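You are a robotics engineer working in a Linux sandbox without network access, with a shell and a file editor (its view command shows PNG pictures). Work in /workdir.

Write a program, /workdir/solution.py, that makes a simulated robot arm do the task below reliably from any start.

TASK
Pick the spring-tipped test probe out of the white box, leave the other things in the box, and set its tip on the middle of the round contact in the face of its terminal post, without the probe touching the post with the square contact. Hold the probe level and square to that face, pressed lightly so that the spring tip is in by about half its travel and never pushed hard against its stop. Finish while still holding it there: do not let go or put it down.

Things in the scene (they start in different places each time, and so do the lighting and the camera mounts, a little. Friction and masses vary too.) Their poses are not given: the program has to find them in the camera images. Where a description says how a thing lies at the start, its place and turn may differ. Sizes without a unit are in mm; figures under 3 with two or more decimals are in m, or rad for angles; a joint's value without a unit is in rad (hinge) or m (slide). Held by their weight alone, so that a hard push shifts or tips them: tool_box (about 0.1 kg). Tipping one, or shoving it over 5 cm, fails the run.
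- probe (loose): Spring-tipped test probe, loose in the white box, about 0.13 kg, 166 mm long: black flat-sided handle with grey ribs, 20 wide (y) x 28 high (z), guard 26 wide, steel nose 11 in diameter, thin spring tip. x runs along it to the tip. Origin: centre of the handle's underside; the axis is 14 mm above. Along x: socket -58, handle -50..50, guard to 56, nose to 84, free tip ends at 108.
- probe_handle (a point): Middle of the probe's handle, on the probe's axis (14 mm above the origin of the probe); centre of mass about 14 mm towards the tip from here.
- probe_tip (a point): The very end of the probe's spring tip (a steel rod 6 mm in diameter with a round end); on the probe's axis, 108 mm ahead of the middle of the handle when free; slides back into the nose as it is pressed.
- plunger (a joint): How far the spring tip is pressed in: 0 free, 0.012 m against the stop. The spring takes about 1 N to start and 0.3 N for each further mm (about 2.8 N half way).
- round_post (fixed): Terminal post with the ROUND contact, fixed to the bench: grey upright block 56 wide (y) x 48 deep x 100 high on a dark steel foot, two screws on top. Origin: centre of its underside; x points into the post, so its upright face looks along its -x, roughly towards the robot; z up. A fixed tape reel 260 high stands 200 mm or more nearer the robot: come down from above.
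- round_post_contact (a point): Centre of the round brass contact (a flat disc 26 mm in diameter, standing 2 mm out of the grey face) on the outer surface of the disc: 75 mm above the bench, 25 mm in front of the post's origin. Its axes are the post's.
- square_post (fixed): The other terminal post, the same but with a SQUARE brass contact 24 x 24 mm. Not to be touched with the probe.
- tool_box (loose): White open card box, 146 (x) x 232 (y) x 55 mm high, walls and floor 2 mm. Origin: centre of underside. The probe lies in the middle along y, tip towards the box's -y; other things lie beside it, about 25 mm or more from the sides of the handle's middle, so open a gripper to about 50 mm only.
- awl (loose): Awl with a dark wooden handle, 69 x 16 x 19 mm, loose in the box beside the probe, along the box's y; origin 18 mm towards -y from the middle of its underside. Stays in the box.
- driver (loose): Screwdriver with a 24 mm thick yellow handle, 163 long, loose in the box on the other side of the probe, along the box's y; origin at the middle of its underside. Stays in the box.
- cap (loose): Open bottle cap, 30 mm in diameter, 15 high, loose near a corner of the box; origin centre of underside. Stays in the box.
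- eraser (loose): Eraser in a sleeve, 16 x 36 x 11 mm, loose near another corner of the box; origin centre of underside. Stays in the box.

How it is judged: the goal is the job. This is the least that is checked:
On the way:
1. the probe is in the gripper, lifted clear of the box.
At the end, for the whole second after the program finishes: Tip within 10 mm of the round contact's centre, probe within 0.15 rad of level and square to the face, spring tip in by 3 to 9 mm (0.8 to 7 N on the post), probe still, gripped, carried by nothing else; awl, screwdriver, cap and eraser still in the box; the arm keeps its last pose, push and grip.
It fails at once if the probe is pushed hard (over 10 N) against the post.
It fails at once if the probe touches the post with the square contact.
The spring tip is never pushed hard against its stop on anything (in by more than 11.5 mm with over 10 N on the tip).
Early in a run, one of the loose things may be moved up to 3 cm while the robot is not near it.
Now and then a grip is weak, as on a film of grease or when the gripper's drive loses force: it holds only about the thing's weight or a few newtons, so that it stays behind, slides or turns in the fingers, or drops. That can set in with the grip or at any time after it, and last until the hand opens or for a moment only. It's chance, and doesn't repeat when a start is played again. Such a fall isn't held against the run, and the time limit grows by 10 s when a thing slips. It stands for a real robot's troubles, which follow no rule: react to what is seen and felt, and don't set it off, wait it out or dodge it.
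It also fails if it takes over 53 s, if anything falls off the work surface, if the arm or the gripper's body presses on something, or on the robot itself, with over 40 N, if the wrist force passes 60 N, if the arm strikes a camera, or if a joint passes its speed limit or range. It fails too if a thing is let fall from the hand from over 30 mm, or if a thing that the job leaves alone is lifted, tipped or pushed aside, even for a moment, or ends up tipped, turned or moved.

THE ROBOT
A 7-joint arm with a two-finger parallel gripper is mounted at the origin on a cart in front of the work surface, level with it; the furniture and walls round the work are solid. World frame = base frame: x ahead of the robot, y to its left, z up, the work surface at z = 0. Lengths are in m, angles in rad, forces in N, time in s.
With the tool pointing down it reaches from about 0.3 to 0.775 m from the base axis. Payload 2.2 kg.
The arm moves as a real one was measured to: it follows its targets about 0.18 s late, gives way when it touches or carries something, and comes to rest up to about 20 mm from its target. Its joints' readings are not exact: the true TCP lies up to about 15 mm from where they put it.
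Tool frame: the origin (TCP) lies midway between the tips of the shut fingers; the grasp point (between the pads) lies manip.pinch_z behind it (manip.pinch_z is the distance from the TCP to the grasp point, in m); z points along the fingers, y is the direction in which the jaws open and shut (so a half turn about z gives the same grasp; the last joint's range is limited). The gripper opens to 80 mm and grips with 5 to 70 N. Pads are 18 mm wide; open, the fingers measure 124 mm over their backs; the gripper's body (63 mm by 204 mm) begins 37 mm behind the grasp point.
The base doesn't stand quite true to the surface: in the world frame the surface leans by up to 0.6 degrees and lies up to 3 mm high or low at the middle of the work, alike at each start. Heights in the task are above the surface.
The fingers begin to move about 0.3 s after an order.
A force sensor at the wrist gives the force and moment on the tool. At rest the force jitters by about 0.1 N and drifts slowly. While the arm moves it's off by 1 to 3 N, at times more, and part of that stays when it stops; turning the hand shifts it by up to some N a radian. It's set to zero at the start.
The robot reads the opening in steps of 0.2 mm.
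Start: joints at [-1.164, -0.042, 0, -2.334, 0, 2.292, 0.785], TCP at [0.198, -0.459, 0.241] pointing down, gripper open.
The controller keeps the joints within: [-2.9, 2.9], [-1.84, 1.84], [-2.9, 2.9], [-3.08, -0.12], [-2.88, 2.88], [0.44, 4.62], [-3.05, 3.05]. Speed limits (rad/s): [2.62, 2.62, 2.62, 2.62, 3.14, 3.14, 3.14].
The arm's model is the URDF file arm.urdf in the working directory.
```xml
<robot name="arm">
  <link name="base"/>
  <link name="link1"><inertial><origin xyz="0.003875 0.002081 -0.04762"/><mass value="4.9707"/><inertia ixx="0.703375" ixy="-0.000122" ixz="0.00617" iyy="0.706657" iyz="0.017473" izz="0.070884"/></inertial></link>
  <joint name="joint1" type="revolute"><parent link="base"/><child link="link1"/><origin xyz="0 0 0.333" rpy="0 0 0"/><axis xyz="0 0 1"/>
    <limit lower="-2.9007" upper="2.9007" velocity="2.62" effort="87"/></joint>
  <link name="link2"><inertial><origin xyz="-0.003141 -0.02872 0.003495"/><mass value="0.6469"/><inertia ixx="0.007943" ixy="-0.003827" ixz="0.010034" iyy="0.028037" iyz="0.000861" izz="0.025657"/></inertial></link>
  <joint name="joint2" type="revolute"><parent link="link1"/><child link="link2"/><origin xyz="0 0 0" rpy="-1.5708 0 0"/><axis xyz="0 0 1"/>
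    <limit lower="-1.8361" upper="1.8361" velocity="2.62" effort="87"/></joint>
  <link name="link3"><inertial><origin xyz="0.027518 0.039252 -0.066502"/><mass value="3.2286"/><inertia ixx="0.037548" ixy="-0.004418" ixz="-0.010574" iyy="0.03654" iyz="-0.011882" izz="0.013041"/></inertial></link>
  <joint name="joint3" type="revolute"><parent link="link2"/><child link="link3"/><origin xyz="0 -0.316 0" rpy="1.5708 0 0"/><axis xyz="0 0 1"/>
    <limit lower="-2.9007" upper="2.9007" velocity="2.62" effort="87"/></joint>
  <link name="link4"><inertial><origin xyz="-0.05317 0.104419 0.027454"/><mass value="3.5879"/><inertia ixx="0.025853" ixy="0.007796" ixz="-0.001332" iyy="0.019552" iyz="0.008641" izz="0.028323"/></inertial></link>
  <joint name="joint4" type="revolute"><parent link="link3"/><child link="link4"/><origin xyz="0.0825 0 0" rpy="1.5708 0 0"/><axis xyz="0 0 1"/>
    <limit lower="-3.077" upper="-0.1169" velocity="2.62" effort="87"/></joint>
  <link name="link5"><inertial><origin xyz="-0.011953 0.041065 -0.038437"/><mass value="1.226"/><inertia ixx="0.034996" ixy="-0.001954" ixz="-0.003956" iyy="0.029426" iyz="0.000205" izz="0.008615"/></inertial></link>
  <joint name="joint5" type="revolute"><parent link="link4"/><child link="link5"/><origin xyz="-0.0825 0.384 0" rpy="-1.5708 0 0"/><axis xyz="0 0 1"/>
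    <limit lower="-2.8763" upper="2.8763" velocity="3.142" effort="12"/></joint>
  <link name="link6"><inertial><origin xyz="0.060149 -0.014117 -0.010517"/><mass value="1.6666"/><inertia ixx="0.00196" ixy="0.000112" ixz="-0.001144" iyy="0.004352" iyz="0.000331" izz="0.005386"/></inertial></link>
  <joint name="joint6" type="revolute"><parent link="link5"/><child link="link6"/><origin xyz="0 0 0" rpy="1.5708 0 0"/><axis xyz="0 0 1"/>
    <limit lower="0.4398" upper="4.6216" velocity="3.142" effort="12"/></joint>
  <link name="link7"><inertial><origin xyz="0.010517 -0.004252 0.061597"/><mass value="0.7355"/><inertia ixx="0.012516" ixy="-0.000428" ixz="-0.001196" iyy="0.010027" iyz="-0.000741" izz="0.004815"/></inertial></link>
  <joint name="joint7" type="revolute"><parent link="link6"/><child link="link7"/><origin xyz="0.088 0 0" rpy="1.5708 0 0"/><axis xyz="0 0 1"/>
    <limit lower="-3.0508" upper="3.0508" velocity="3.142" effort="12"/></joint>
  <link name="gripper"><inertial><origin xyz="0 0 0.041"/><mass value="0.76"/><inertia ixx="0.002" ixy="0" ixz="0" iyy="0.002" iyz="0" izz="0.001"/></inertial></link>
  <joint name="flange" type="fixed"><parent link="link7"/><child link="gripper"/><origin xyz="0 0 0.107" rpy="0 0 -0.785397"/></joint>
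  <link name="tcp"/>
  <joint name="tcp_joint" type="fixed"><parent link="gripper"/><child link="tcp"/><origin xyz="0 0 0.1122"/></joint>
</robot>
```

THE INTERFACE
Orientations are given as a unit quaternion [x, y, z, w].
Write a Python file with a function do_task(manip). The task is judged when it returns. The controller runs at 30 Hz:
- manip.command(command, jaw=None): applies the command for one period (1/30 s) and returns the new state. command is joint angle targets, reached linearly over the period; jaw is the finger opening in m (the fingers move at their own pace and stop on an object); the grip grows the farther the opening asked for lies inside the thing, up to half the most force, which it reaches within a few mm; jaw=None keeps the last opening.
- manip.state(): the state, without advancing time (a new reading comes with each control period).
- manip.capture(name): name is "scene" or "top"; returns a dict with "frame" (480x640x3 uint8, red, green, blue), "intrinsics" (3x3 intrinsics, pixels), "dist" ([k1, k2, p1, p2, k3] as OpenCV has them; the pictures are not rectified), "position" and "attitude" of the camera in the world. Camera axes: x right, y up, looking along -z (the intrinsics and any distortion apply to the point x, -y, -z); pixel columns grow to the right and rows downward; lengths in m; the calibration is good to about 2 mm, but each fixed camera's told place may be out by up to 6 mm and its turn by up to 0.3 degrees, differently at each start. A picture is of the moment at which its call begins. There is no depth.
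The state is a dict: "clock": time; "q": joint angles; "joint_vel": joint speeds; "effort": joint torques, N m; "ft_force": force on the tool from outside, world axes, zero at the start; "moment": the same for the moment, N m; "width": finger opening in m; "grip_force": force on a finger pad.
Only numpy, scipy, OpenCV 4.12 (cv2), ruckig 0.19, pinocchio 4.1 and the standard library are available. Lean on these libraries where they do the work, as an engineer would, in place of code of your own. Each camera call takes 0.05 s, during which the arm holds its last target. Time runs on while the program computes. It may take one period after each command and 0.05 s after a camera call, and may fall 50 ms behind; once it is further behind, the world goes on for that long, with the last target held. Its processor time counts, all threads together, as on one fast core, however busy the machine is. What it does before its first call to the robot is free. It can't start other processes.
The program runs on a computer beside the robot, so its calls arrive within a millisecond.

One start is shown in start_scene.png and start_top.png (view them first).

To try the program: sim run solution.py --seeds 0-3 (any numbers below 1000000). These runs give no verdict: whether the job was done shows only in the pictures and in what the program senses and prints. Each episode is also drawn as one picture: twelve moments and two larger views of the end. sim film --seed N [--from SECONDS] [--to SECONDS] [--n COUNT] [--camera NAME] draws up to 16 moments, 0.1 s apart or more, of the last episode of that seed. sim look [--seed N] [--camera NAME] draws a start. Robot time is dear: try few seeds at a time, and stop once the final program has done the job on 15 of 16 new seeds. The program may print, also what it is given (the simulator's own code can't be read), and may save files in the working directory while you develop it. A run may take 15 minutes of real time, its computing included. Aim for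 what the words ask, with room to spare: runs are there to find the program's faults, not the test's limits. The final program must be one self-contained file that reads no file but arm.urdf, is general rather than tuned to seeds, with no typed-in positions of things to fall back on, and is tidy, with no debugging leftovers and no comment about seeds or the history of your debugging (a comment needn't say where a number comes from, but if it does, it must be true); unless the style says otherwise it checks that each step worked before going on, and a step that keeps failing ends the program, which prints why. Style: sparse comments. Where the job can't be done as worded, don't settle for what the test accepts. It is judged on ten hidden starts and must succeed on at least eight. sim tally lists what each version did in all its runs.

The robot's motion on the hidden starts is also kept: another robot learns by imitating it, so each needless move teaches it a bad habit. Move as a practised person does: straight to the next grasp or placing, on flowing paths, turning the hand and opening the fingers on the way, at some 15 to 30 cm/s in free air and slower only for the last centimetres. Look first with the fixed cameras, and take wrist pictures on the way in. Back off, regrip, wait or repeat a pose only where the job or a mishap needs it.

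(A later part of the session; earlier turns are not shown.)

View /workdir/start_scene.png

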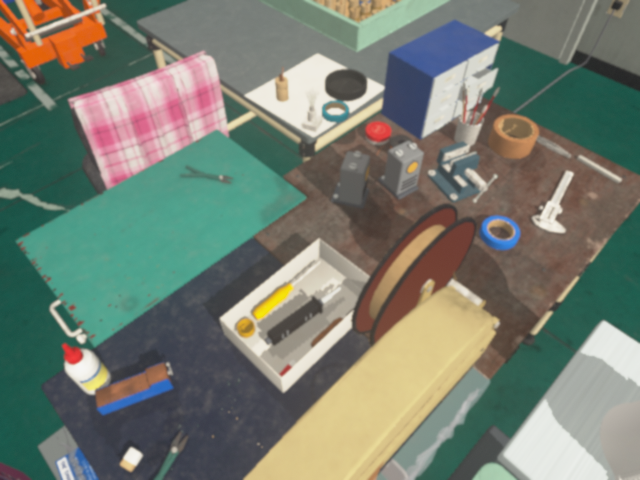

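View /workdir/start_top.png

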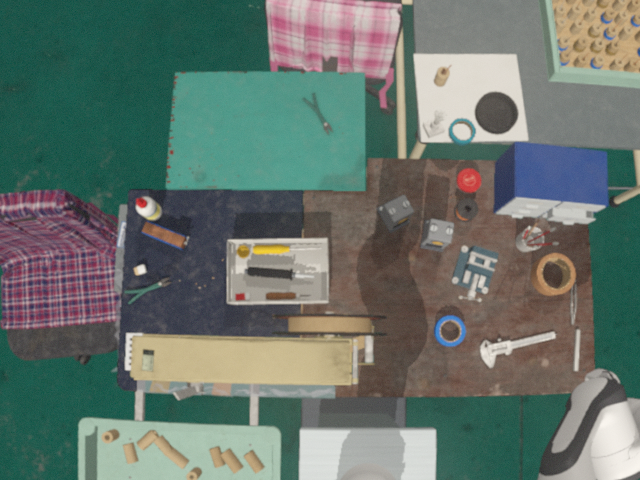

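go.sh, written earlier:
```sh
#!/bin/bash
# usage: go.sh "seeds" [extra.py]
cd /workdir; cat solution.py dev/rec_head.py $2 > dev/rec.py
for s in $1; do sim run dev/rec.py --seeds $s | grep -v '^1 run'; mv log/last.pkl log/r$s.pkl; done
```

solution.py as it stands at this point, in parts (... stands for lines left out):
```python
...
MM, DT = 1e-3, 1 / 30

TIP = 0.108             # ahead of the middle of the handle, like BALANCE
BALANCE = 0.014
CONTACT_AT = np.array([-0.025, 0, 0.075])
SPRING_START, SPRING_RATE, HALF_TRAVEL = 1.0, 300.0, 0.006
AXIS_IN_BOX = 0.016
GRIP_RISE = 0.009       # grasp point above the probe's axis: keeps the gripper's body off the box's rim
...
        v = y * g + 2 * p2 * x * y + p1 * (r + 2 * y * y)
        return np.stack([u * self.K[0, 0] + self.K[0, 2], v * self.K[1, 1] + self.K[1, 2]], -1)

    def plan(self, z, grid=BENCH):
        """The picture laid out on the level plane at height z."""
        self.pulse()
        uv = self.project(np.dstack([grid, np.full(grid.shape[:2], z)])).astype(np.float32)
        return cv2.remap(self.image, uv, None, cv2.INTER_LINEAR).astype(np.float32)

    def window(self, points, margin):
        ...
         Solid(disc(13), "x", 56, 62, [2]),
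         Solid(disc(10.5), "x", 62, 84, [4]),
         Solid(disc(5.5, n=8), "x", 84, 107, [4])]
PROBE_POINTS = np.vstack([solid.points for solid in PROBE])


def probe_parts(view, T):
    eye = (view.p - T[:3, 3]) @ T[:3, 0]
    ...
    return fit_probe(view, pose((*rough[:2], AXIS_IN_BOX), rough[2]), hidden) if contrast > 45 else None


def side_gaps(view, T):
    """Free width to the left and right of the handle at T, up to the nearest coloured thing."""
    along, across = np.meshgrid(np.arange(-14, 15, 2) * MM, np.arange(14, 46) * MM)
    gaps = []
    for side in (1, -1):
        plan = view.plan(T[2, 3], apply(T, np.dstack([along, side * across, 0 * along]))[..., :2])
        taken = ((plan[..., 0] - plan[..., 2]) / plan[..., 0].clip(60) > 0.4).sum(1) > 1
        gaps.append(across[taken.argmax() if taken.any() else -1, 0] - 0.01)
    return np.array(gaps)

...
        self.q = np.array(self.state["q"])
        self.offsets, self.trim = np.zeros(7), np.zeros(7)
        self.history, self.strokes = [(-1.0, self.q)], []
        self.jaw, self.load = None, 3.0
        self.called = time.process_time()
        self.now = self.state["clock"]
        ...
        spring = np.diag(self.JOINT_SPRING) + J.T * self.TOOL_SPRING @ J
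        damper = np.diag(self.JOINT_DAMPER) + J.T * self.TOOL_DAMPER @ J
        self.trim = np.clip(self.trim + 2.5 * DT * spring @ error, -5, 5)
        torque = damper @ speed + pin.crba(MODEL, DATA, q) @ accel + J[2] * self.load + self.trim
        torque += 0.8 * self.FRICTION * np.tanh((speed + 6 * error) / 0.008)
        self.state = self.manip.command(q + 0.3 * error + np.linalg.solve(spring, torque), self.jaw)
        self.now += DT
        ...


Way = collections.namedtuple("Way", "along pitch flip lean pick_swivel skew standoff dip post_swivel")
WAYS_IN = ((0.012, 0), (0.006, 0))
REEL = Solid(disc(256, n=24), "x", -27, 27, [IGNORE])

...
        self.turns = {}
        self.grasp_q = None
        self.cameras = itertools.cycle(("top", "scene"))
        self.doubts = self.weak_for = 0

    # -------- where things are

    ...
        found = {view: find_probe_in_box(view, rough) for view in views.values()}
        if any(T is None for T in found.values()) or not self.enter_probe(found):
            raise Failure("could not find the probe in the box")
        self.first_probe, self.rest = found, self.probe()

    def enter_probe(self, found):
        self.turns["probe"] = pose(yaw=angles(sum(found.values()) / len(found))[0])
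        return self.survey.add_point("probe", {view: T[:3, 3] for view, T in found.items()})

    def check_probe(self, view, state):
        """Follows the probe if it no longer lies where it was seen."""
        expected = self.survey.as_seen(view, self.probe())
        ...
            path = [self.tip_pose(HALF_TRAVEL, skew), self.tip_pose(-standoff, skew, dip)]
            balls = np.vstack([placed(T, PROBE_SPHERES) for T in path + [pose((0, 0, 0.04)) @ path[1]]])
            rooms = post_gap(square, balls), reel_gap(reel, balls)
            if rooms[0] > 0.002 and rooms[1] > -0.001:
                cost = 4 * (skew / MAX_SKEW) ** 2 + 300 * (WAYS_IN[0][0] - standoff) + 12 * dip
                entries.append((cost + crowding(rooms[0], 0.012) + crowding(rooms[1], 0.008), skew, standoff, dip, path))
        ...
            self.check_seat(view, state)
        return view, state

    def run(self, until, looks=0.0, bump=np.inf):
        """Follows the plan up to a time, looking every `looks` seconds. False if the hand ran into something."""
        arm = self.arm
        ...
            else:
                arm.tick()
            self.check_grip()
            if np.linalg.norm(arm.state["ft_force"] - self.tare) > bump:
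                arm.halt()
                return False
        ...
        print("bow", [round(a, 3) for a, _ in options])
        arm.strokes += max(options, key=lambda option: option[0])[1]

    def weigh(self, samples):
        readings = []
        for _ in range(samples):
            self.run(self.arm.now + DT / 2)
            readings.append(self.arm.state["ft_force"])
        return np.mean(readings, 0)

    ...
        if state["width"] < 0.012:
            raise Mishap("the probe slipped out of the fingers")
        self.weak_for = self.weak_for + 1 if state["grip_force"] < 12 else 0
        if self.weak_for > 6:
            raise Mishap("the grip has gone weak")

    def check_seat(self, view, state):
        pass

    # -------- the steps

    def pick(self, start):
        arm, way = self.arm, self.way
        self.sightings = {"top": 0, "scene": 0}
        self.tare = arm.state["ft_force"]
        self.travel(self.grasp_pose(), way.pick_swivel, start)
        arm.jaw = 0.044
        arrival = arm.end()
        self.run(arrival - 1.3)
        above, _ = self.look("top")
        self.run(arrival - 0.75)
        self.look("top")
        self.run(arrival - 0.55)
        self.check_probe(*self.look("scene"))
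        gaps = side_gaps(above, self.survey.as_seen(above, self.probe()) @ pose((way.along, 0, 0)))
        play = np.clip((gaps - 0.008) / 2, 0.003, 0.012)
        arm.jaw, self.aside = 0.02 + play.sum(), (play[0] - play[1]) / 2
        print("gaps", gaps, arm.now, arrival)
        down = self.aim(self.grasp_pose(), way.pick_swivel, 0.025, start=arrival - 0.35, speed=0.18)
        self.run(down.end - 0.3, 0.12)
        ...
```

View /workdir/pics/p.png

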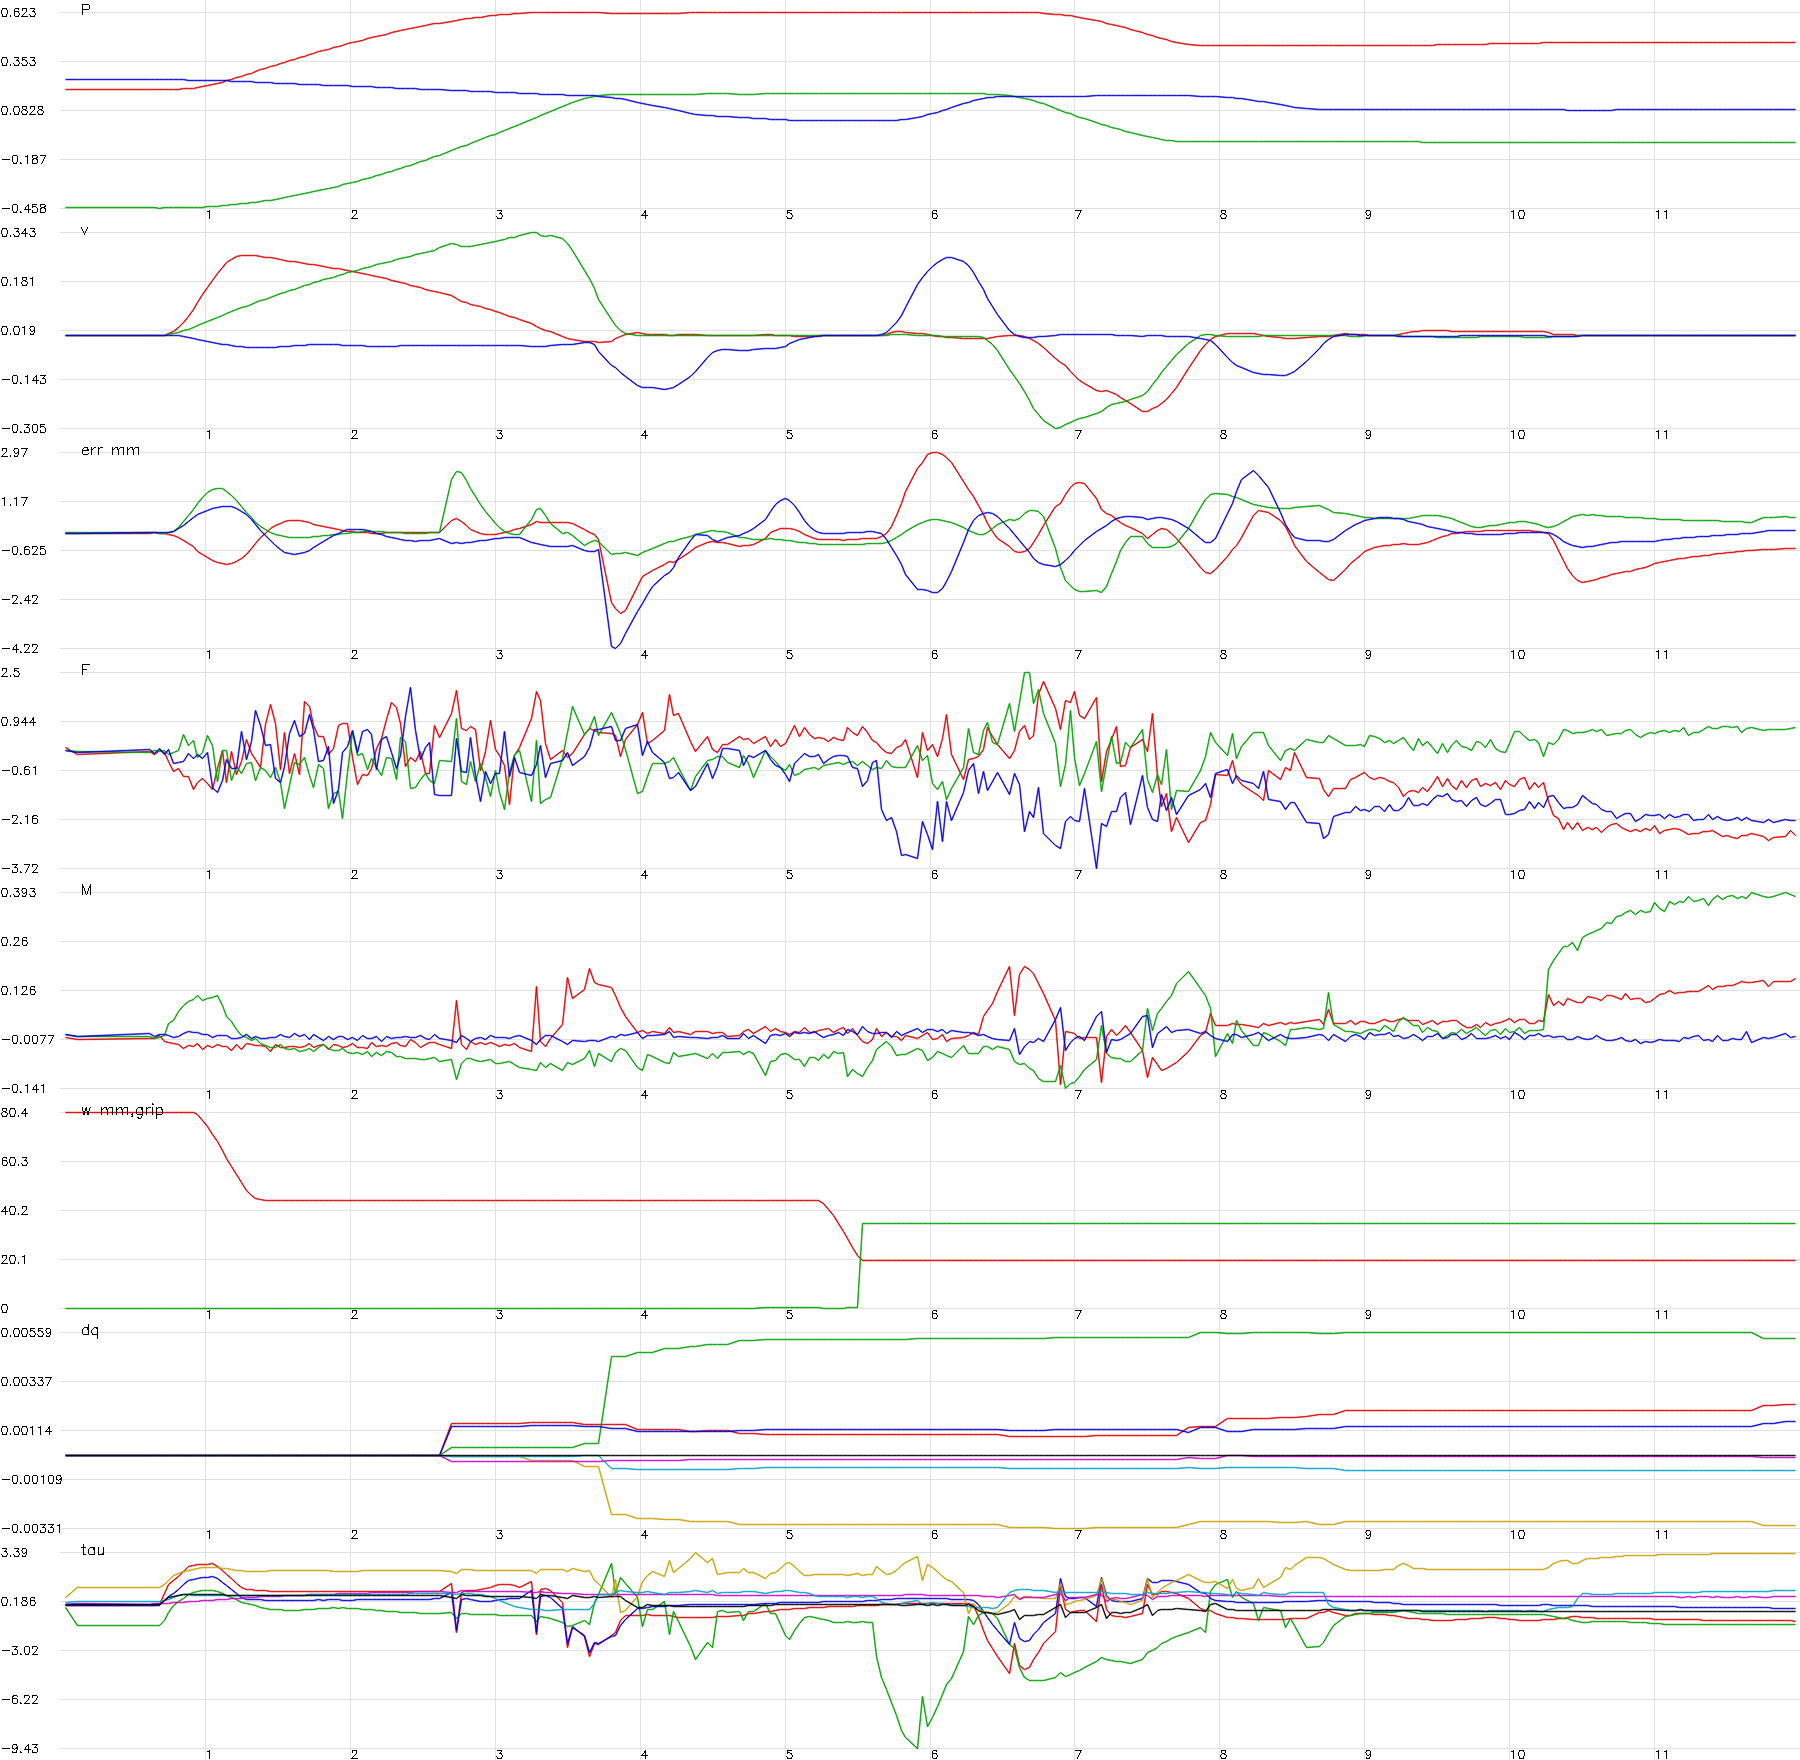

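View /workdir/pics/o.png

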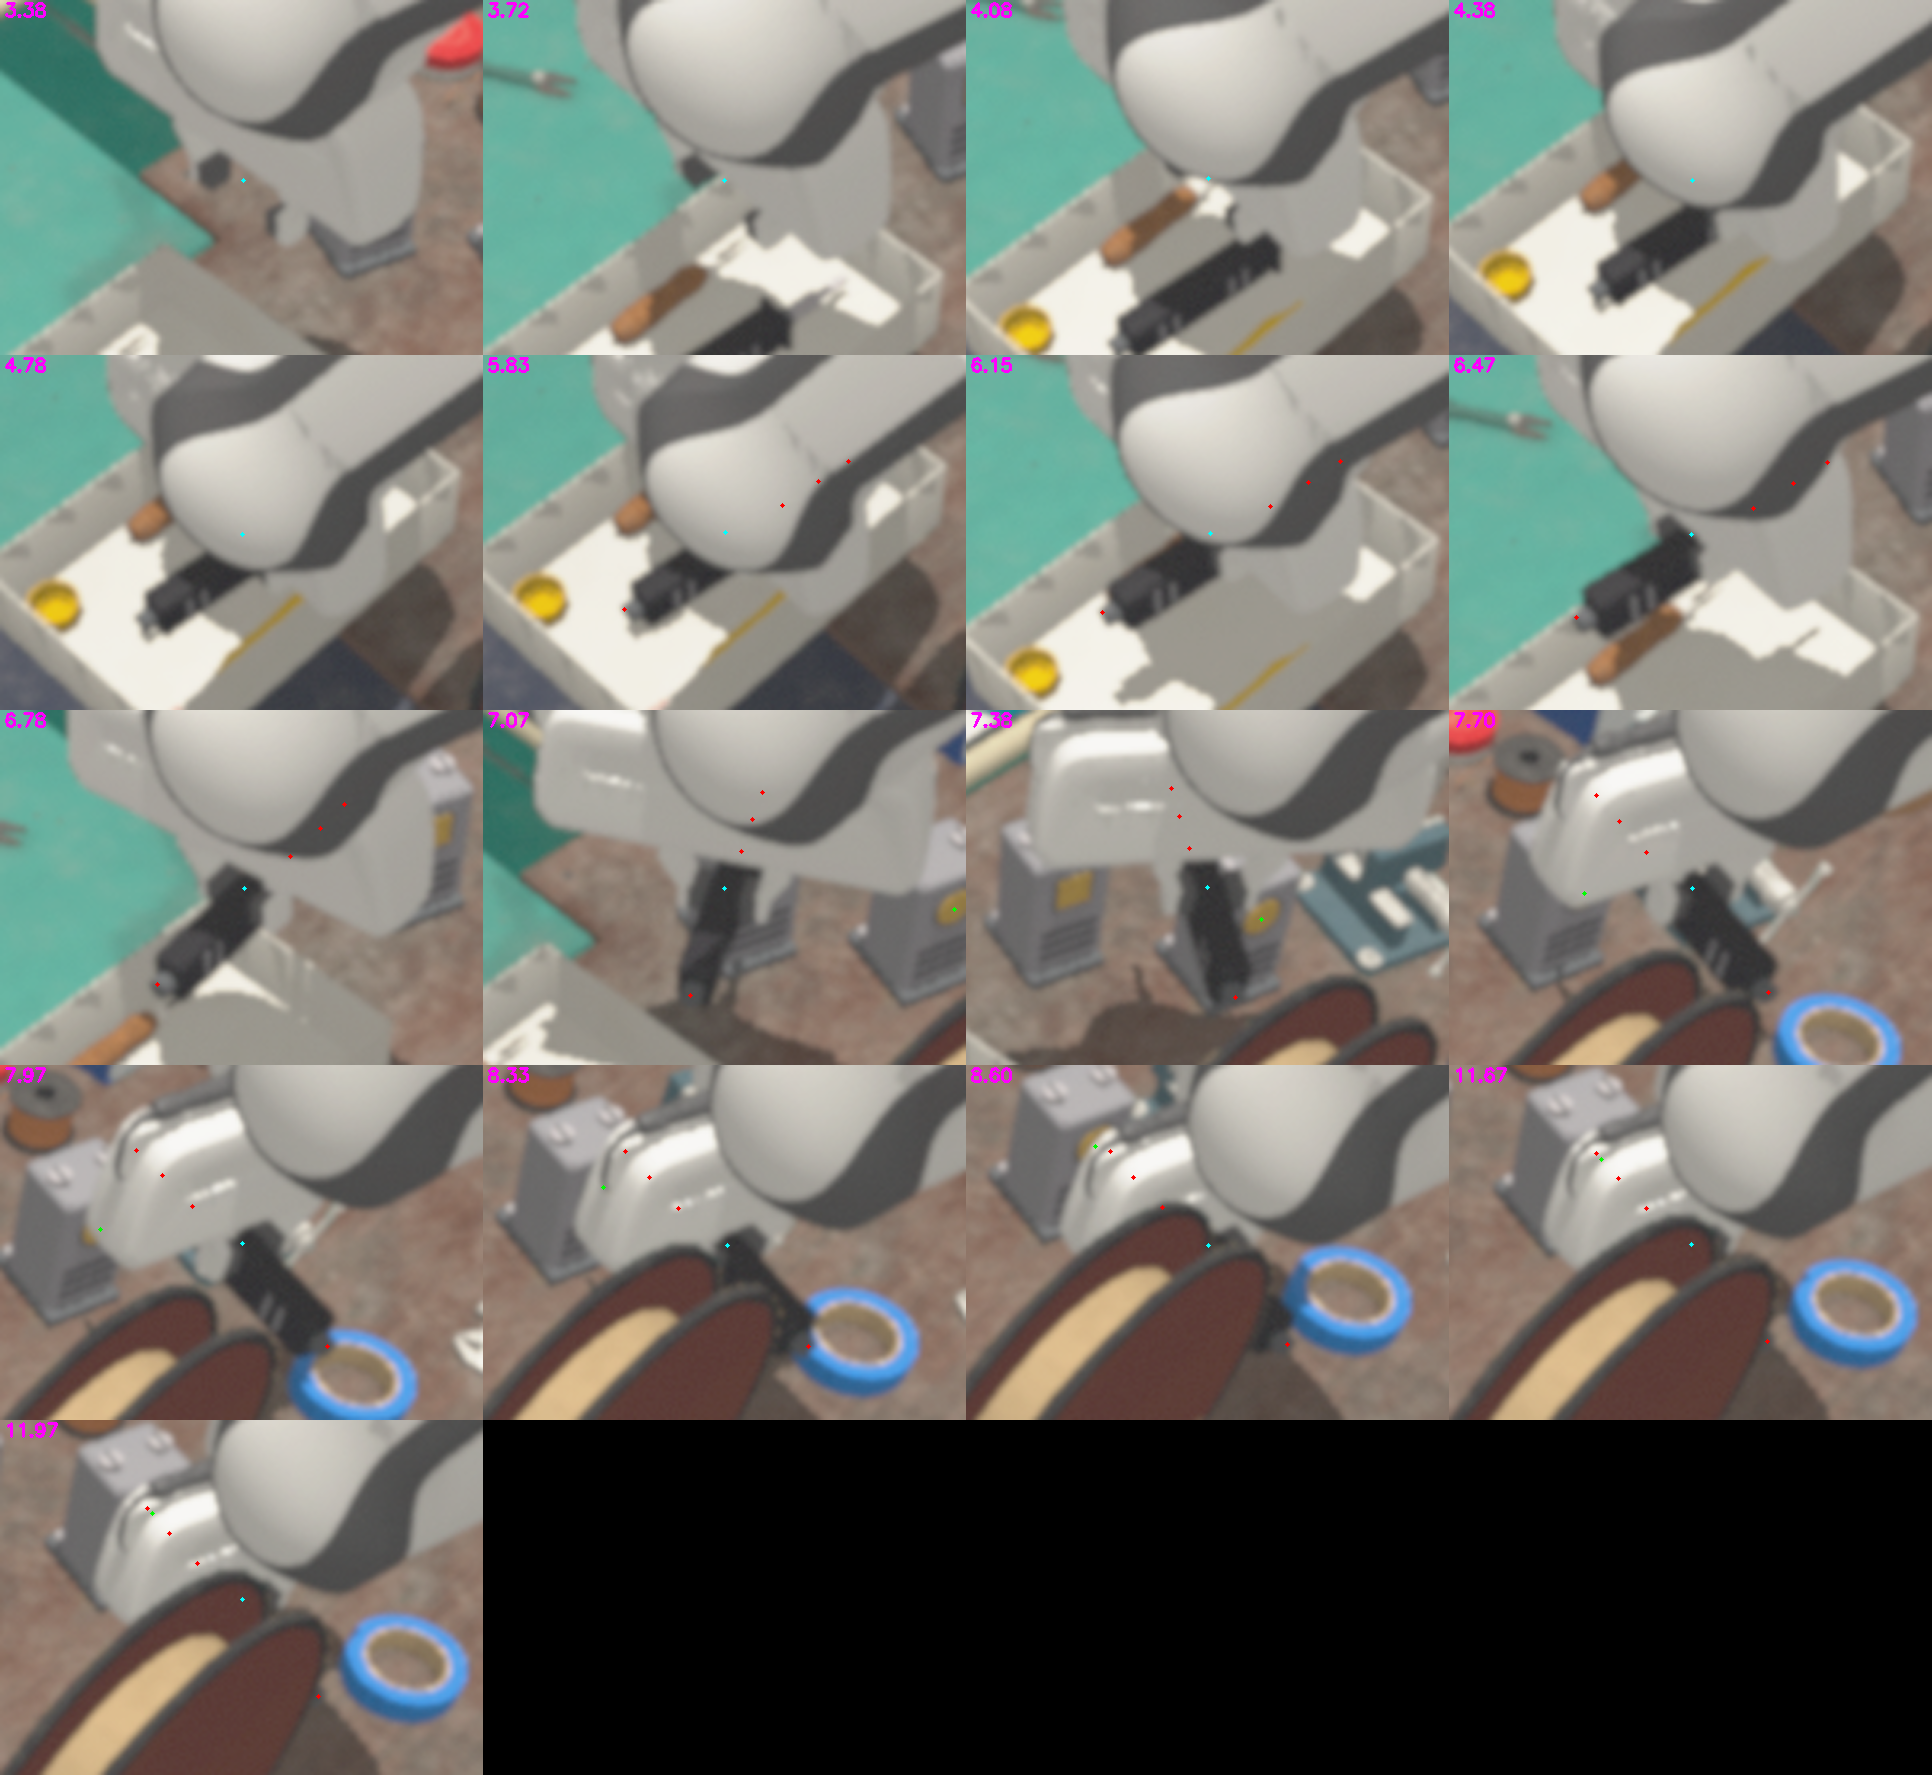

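```bash
cd /workdir; cat > dev/ed.py <<'E'
s=open('solution.py').read()
def rep(a,b):
    global s
    assert s.count(a)==1,(s.count(a),a)
    s=s.replace(a,b)
def between(a,b,new):
    global s
    i=s.index(a);j=s.index(b,i) if b else len(s);s=s[:i]+new+s[j:]
def save(): open('solution.py','w').write(s)
E
python3 - <<'E'
import sys;sys.path.insert(0,'dev')
from ed import *
rep('WAYS_IN = ((0.012, 0), (0.006, 0))','WAYS_IN = ((0.012, 0), (0.007, 0), (0.007, 0.45))       # standoff and nose-down pitch, roomiest first')
rep('rooms[1] > -0.001','rooms[1] > -0.003')
rep('self.jaw, self.load = None, 3.0','self.jaw, self.weight, self.push = None, 3.0, np.zeros(3)')
rep('''accel + J[2] * self.load + self.trim
''','''accel + J[2] * self.weight + self.trim
        torque += jacobian(q, "tcp")[:3].T @ self.push
''')
rep('> 0.4).sum(1)','> 0.5).sum(1)')
rep('''def side_gaps(''','''def probe_evidence(view, before, was_at):
    """Maps of newly black and newly steel-coloured pixels, against a picture with the probe at `was_at`."""
    old_place = np.zeros(view.image.shape[:2], np.uint8)
    cv2.fillConvexPoly(old_place, cv2.convexHull(before.project(apply(was_at, PROBE_POINTS)).astype(np.int32)), 1)
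    empty = cv2.inpaint(before.image, cv2.dilate(old_place, np.ones((9, 9))), 3, cv2.INPAINT_TELEA)
    u, v = before.project(apply(was_at, np.outer(np.linspace(-0.04, 0.04, 9), (1, 0, 0)))).astype(int).T
    black = np.median(before.image[v, u].max(1))
    now, empty = (cv2.GaussianBlur(image.astype(np.float32), (0, 0), 0.8) for image in (view.image, empty))
    changed = np.clip((np.linalg.norm(now - empty, axis=2) - 6) / 18, 0, 1)
    return changed * np.clip((black + 35 - now.max(2)) / 20, 0, 1), changed * np.clip((now.min(2) - black - 30) / 30, 0, 1)


def probe_weights(x, y):
    """Weights of the black and the steel evidence at places (mm) on and round the probe."""
    handle, nose = (np.abs(x - 3) < 53) & (np.abs(y) < 9), (np.abs(x - 82) < 22) & (np.abs(y) < 5)
    surround = (np.abs(x - 3) < 70) & (np.abs(y) < 30) & ((np.abs(x - 3) > 61) | (np.abs(y) > 19))
    beside = (np.abs(x - 82) < 22) & (np.abs(np.abs(y) - 16) < 5)
    return handle / handle.sum() - surround / surround.sum(), 0.5 * (nose / nose.sum() - beside / beside.sum())


def search_probe(views, evidence):
    """Rough pose of a fallen probe: its place from above, its height and slope from the side."""
    top, scene, grid = views["top"], views["scene"], BENCH[::2, ::2]
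    plans, yaws = [top.plan(0.015, grid, e) for e in evidence["top"]], np.arange(-np.pi, np.pi, 0.1)
    scores = np.array([sum(cv2.filter2D(plan, -1, w.astype(np.float32), borderType=cv2.BORDER_CONSTANT)
                           for plan, w in zip(plans, probe_weights(*stencil(108, yaw)[:, ::2, ::2]))) for yaw in yaws])
    k, i, j = peak(scores)
    print("search", scores.max())
    if scores[k, i, j] < 0.45:
        return None
    ray = np.r_[grid[i, j], 0.015] - top.p
    x, y = stencil(108, 0)[:, ::2, ::2]
    weights, options = probe_weights(x, y), []
    for z, pitch in itertools.product(np.arange(0.014, 0.08, 0.004), np.arange(-0.5, 0.51, 0.1)):
        if z + 0.002 > 0.012 + 0.055 * abs(pitch):
            T = pose(top.p + ray * (z - top.p[2]) / ray[2], yaws[k], pitch)
            uv = scene.project(apply(T, np.dstack([x, y, 0 * x]) * MM)).astype(np.float32)
            score = sum((cv2.remap(e, uv, None, cv2.INTER_LINEAR) * w).sum() for e, w in zip(evidence["scene"], weights))
            options.append((score - 3 * z - 0.2 * abs(pitch), T))
    return max(options, key=lambda option: option[0])[1]


def side_gaps(''')
rep('''    def plan(self, z, grid=BENCH):
        """The picture laid out''','''    def plan(self, z, grid=BENCH, image=None):
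        """The picture laid out''')
rep('cv2.remap(self.image, uv,','cv2.remap(self.image if image is None else image, uv,')
rep('''        self.doubts = self.weak_for = 0
''','''        self.sightings = {"top": 0, "scene": 0}
        self.doubts = self.weak_for = 0
        self.fell = False
''')
rep('self.first_probe, self.rest = found, self.probe()','self.first_probe = found')
between('    def enter_probe','    def check_probe','''    def enter_probe(self, found, height_sigma=0.003, sigma=0.35):
        self.turns["probe"] = pose((0, 0, 0), *angles(sum(found.values()))[:2])
        return self.survey.add_point("probe", {view: T[:3, 3] for view, T in found.items()}, height_sigma, sigma)

    def find_fallen_probe(self):
        """Takes the arm out of the cameras' way and searches the whole bench."""
        arm = self.arm
        start = self.rise(0.2)
        here = arm.goal()
        aside = min(here[1], 0.1) - 0.55
        self.travel(from_polar([0.52, aside, 0.2, here[3] + aside - here[1] - 0.7 * here[6], 0, 0]), 0, start)
        self.run(arm.end() - 0.1)
        views = {name: arm.capture(name)[0] for name in self.first}
        self.run(arm.end())
        rough = search_probe(views, {name: probe_evidence(views[name], before, self.first_probe[before])
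                                     for name, before in self.first.items()})
        if rough is None:
            raise Failure("could not find the fallen probe")
        rough = pose(-self.survey.shift(views["top"], rough[:3, 3])) @ rough
        found = {}
        for view in (views["top"], views["scene"]):
            T = fit_probe(view, self.survey.as_seen(view, rough), self.hidden(view, arm.state))
            if view.name == "top" or np.linalg.norm((self.survey.as_seen(view, rough) - T)[:3, 3]) < 0.01:
                found[view] = T
        self.enter_probe(found, 0.004, 1.0)
        self.gaps_view = views["top"]
        print("fallen", len(found), self.probe()[:3, 3].round(3), angles(self.probe()).round(2))

''')
between('    def check_seat','    # -------- the steps','''    def check_seat(self, view, state):
        """Compares the handle's rear end, the part the camera can see, with where it should be."""
        def rear(x):
            return apply(self.arm.hand(state["q"], x) @ self.held(x), (-0.04, 0, 0))
        T = self.survey.as_seen(view, self.arm.hand(state["q"]) @ self.held())
        hidden = self.hidden(view, state)
        outline = apply(T, PROBE_REAR)
        u, v = view.project(outline).astype(int).T
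        if T[2, 3] < self.probe()[2, 3] + 0.015 or hidden[v.clip(0, len(hidden) - 1), u].mean() > 0.15:
            return
        pixel = view.R[:, :2] * np.linalg.norm(view.p - T[:3, 3]) / view.K[0, 0]
        shift, colours = fit(view, view.window(outline, 12), lambda x: probe_parts(view, pose(pixel @ x) @ T),
                             np.zeros(2), [0.6, 0.6], hidden)
        speed = np.linalg.norm(jacobian(state["q"], "tcp")[:3] @ state["joint_vel"])
        uv = view.project(apply(T, (-0.04, 0, 0))) + shift
        seated = colours[3].max() < 30 and np.linalg.norm(shift) < 4 and self.survey.observe(view, uv, rear, 1 + 3 * speed)
        print("seat", round(state["clock"], 2), shift.round(1), colours[3].round(), seated)
        self.doubts = 0 if seated else self.doubts + 1
        if self.doubts > 1:
            raise Mishap("the probe has shifted in the fingers")

''')
rep('''PROBE_POINTS = np.vstack([solid.points for solid in PROBE])
''','''PROBE_POINTS = np.vstack([solid.points for solid in PROBE])
PROBE_REAR = np.vstack([PROBE[0].points[::3], Solid(oblong(20, 28), "x", -50, -30, [0]).points])
''')
between('    def pick(self',None,'''    def pick(self):
        arm, way = self.arm, self.way
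        arm.tick()
        self.travel(self.grasp_pose(), way.pick_swivel, self.rise() if arm.goal()[2] < CARRY_HEIGHT - MM else arm.end() - 0.35)
        arm.jaw = 0.044
        arrival = arm.end()
        if arrival - arm.now > 2 and not self.fell:
            self.run(arrival - 1.3)
            self.gaps_view, _ = self.look("top")
        self.run(arrival - 0.75)
        self.look("top")
        self.run(arrival - (0.55 if arrival - arm.now > 0.55 and abs(arm.planned(arm.now)[2] - CARRY_HEIGHT) < 0.05 else 0.2))
        if not self.fell:
            self.check_probe(*self.look("scene"))
        width = 0.028 if self.fell else 0.02
        gaps = side_gaps(self.gaps_view, self.survey.as_seen(self.gaps_view, self.probe()) @ pose((way.along, 0, 0)))
        play = np.clip((gaps - width / 2 - 0.008) / 2, 0.003, 0.012)
        arm.jaw, self.aside = width + play.sum(), (play[0] - play[1]) / 2
        print("gaps", gaps)
        down = self.aim(self.grasp_pose(), way.pick_swivel, 0.025, start=arrival - 0.35, speed=0.18)
        self.run(down.end - 0.3, 0.12)
        if min(self.sightings.values()) < 1:
            raise Mishap("the wrist was not seen by both cameras")
        self.tare = arm.state["ft_force"]
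        down = self.aim(self.grasp_pose(), way.pick_swivel, speed=0.05)
        if not self.run(down.end - 0.25, 0.15, bump=6):
            short = arm.hand()[2, 3] - self.grasp_pose()[2, 3]
            print("bump", short)
            if short > 0.005:
                raise Mishap("the hand met something on the way down")
            arm.add(only(2, arm.hand()[2, 3] + MM - arm.goal()[2]))
        arm.jaw = 0.0
        deadline = arm.now + 1.0
        while arm.state["grip_force"] < 25 and arm.now < deadline:
            arm.tick()
        arm.tick()
        print("grip", arm.now, arm.state["width"], arm.state["grip_force"], arm.state["ft_force"] - self.tare, (arm.hand()-self.grasp_pose())[:3,3].round(4))
        if not 0.017 < arm.state["width"] < 0.031 or arm.state["grip_force"] < 25:
            raise Mishap("the fingers did not close firmly on the handle")
        self.survey.enter("seat", np.zeros(3), [0.7 * MM, 0.7 * MM, 0.01])
        self.grasp_q, self.doubts = arm.state["q"], 0
        arm.weight += PROBE_WEIGHT

    def ready_pose(self):
        return self.press_pose(-self.way.standoff, self.way.dip)

    def carry(self):
        arm, swivel = self.arm, self.way.post_swivel
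        self.travel(self.ready_pose(), swivel, self.rise())
        while arm.now < arm.end() - 0.4 or self.doubts:
            self.run(arm.now + np.clip(arm.end() - 0.35 - arm.now, 0, 0.3))
            doubts = self.doubts
            self.look("scene")
            if doubts and self.doubts == doubts:
                self.doubts = 0
        self.tare = arm.state["ft_force"]
        down = self.aim(self.ready_pose(), swivel, start=arm.end() - 0.2, speed=0.12)
        if not (self.run(down.end - 0.25, 0.12, bump=6) and self.run(self.aim(self.ready_pose(), swivel).end, 0.12, bump=6)):
            raise Mishap("the probe met something on the way down")
        print("held", self.held()[:3, 3].round(4), arm.now)

    def touch(self):
        """Creeps forward until the tip's first touch shows in the wrist moment; returns the depth there."""
        arm, way = self.arm, self.way
        self.tare, moment = self.weigh(5)
        creep = self.aim(self.press_pose(0.008, way.dip), way.post_swivel, speed=0.015)
        while arm.now < creep.end + 0.2:
            before = self.tip_depth()
            if np.linalg.norm(self.weigh(1)[1] - moment) > 0.085:
                arm.halt()
                return before
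        raise Mishap("the tip did not meet the contact")

    def tip_depth(self):
        tip = apply(self.arm.hand() @ self.held(), (TIP, 0, 0))
        return apply(np.linalg.inv(self.tip_pose(0, self.way.skew)), tip)[0] - TIP

    def press(self):
        arm, way = self.arm, self.way
        axis = self.tip_pose(0, way.skew)[:3, 0]
        wanted = SPRING_START + SPRING_RATE * HALF_TRAVEL
        face = self.touch()
        print("face", round(face * 1e3, 1))
        if abs(face) > 0.007:
            raise Mishap("the tip touched too far from where the contact should be")
        depth, arm.push = face + HALF_TRAVEL, 0.8 * wanted * axis
        for _ in range(2):
            stroke = self.aim(self.press_pose(depth), way.post_swivel, speed=0.08, at_least=0.5)
            if not self.run(stroke.end + 0.3, bump=6.5):
                raise Mishap("the probe met too much resistance")
            force = (self.tare - self.weigh(8)[0]) @ axis
            print("force", round(force, 2), round((self.tip_depth() - face) * 1e3, 1), (arm.state["ft_force"] - self.tare).round(1))
            if abs(force - wanted) < 0.5 + 1.5 * way.dip:
                return force
            depth = self.tip_depth() + np.clip((wanted - force) / SPRING_RATE, -0.003, 0.003)
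        raise Mishap("the push does not build up, so the probe is sliding in the fingers")

    def put_back(self):
        """Lays a badly held probe down where it was picked up."""
        arm, way = self.arm, self.way
        self.laying = True
        rest = self.probe() @ pose(roll=way.lean) @ np.linalg.inv(self.held())
        if self.tip_depth() > -way.standoff and arm.hand()[2, 3] < 0.13 and self.at_post:
            self.run(self.aim(self.ready_pose(), way.post_swivel, speed=0.08).end - 0.1)
        if np.linalg.norm((arm.hand() - rest)[:2, 3]) > 0.01:
            self.travel(rest, way.pick_swivel, self.rise())
            self.run(arm.end() - 0.2)
        self.tare = arm.state["ft_force"]
        self.run(self.aim(rest, way.pick_swivel, 0.001, speed=0.08).end, bump=5)

    def recover(self):
        """Leaves the hand open and empty, and the probe's place known."""
        arm = self.arm
        arm.halt()
        arm.push, self.excused = np.zeros(3), True
        if self.grasp_q is not None:
            try:
                self.check_grip()
                self.put_back()
            except Mishap as mishap:
                print("Mishap:", mishap)
            self.fell |= np.linalg.norm((arm.hand() - arm.hand(self.grasp_q))[:3, 3]) > 0.04
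            arm.halt()
            arm.weight -= PROBE_WEIGHT
            self.grasp_q = None
        if arm.jaw == 0:
            arm.jaw = 0.044
            self.run(arm.now + 0.55)
        else:
            self.fell = True
        self.excused = False
        if self.fell:
            self.find_fallen_probe()


def do_task(manip):
    job = Job(manip)
    try:
        job.find_things()
        for attempt in range(1, ATTEMPTS + 1):
            job.plan()
            try:
                job.pick()
                job.carry()
                print(f"Holding the tip on the round contact with {job.press():.1f} N.")
                return
            except Mishap as mishap:
                print("Mishap:", mishap, job.arm.state["clock"])
                if attempt < ATTEMPTS:
                    job.recover()
        raise Failure(f"{ATTEMPTS} attempts failed")
    except Failure as reason:
        print("Stopped:", reason)
''')
rep('''        if self.tip_depth() > -way.standoff and arm.hand()[2, 3] < 0.13 and self.at_post:
''','''        if np.linalg.norm((arm.hand() - self.press_pose(0))[:3, 3]) < 0.025:
''')
rep("        self.laying = True\n","")
rep("self.fell = False\n","self.fell = self.excused = False\n")
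rep("if self.weak_for > 6:","if self.weak_for > 6 and not self.excused:")
rep("across[taken.argmax() if taken.any() else -1, 0] - 0.01","across[taken.argmax() if taken.any() else -1, 0]")
rep('"""Free width to the left and right of the handle at T, up to the nearest coloured thing."""','"""Distance from the handle\'s axis at T to the nearest coloured thing on its left and on its right."""')
rep('''    def weigh(self, samples):
''','''    def weigh(self, samples):
        """Mean force and moment over the next periods."""
''')
rep('readings.append(self.arm.state["ft_force"])','readings.append([self.arm.state["ft_force"], self.arm.state["moment"]])')
rep("BALANCE = 0.014\n","BALANCE = 0.014\nPROBE_WEIGHT = 1.3\n")
rep("""        self.first_probe = found""","""        self.first_probe, self.gaps_view = found, views["top"]""")
rep('''            if np.linalg.norm(arm.state["ft_force"] - self.tare) > bump:''','''            if bump and np.linalg.norm(arm.state["ft_force"] - self.tare) > bump:''')
rep("bump=np.inf","bump=0.0")
save()
E
cat > dev/x_check.py <<'E'
def _after(j):
    # development only: measure the tip's aim by touching the post's top and side with the rod
    a=j.arm;w=j.way
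    if j.grasp_q is None or w.dip: return
    a.push=np.zeros(3);j.excused=True
    def go(d,y,z,**k): return j.aim(pose(j.post('round')[:3,:3]@[0,y,z])@j.press_pose(d),w.post_swivel,**k)
    def tip(): return apply(np.linalg.inv(j.post('round')),apply(a.hand()@j.held(),(TIP-.008,0,0)))
    def feel(d,y,z):
        j.run(a.end()+.2);m=j.weigh(4)[1];go(d,y,z,speed=.008)
        while a.now<a.end():
            p=tip()
            if np.linalg.norm(j.weigh(1)[1]-m)>.06: a.halt();return p
        return p*np.nan
    side=-np.sign(apply(np.linalg.inv(j.post('round')),j.survey.get('square'))[1])
    j.run(go(-.005,0,0).end);j.run(go(-.005,0,.036).end);go(.014,0,.036);z=feel(.014,0,.02)[2]-.103
    j.run(go(.014,0,.036).end);j.run(go(.014,side*.039,.036).end);go(.014,side*.039,.01);y=feel(.014,side*.022,.01)[1]-side*.031
    go(.014,side*.039,.01);j.run(a.end())
    print('AIM ERROR mm: y %.1f z %.1f'%(-y*1e3,-z*1e3),'side',side)
E
dev/go.sh "2 8" dev/x_check.py
```

```text
seed 2: ran (20.32 s, 0.45 s of it while the program computed)
  peaks (forces smoothed over 0.04 s; joint_speed as a share of its limit): {'wrist_N': 3.06, 'joint_speed': 0.58}
  printed:
    plan [0.482 0.01 ] [ 0.014  0.     0.    -0.    -0.3    0.     0.012  0.     0.   ] [0.01  0.021]
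    bow [np.float64(0.045)]
    recheck [ 0.2  0.3 -0. ] -0.003
    gaps [0.045 0.045]
    grip 4.993333333333329 0.01992 34.841710925102234 [-0.54337499 -0.15445603  0.33761091] [-0.0001  0.0002  0.0003]
    bow [np.float64(0.043)]
    seat 6.15 [-0.8  1.3] [6. 5. 5.] True
    seat 6.5 [-0.9  1.1] [4. 4. 4.] True
    seat 6.95 [-1.2  1.2] [4. 4. 4.] True
    seat 7.4 [-0.9  0.3] [4. 4. 4.] True
    seat 7.58 [-0.4  0.1] [4. 4. 4.] True
    seat 7.85 [0.1 0.1] [4. 4. 4.] True
    held [-0.0144  0.     -0.0106] 8.309999999999985
    face 5.1
    force 2.7 5.8 [-2.6  0.5  0.2]
    Holding the tip on the round contact with 2.7 N.
    AIM ERROR mm: y 2.1 z 2.2 side 1.0
seed 2 drawn, picture: /workdir/pics/film_17_2.png
seed 8: ran (19.19 s, 0.42 s of it while the program computed)
  peaks (forces smoothed over 0.04 s; joint_speed as a share of its limit): {'wrist_N': 2.83, 'joint_speed': 0.68}
  printed:
    plan [0.    0.017] [ 0.014  0.     0.    -0.     0.     0.     0.012  0.     0.   ] [0.062 0.09 ]
    bow [np.float64(0.1)]
    recheck [0.  0.4 0. ] 0.004
    gaps [0.043 0.045]
    grip 5.076666666666659 0.01968 34.887723326683044 [ 0.39010012 -0.55611069  1.41275482] [ 0.0001 -0.0004  0.0001]
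    bow [np.float64(0.1)]
    seat 5.86 [1.6 1.6] [10.  8.  7.] True
    seat 6.21 [0.7 1.2] [10.  9.  7.] True
    seat 6.56 [-0.7  1.3] [10. 10.  8.] True
    seat 7.01 [-1.5  0.3] [6. 6. 5.] True
    seat 7.36 [-2.4  0.1] [6. 5. 4.] True
    seat 7.54 [-1.4  0.1] [6. 5. 4.] True
    seat 7.62 [-0.7  0.2] [6. 5. 4.] True
    seat 8.06 [-0.6 -0.1] [6. 5. 4.] True
    seat 8.39 [-0.2  0. ] [6. 5. 4.] True
    held [-0.012   0.     -0.0115] 8.24333333333332
    face 2.2
    force 2.57 5.7 [-2.6  0.2  0. ]
    Holding the tip on the round contact with 2.6 N.
    AIM ERROR mm: y 3.4 z 1.6 side -1.0
seed 8 drawn, picture: /workdir/pics/film_18_8.png
```

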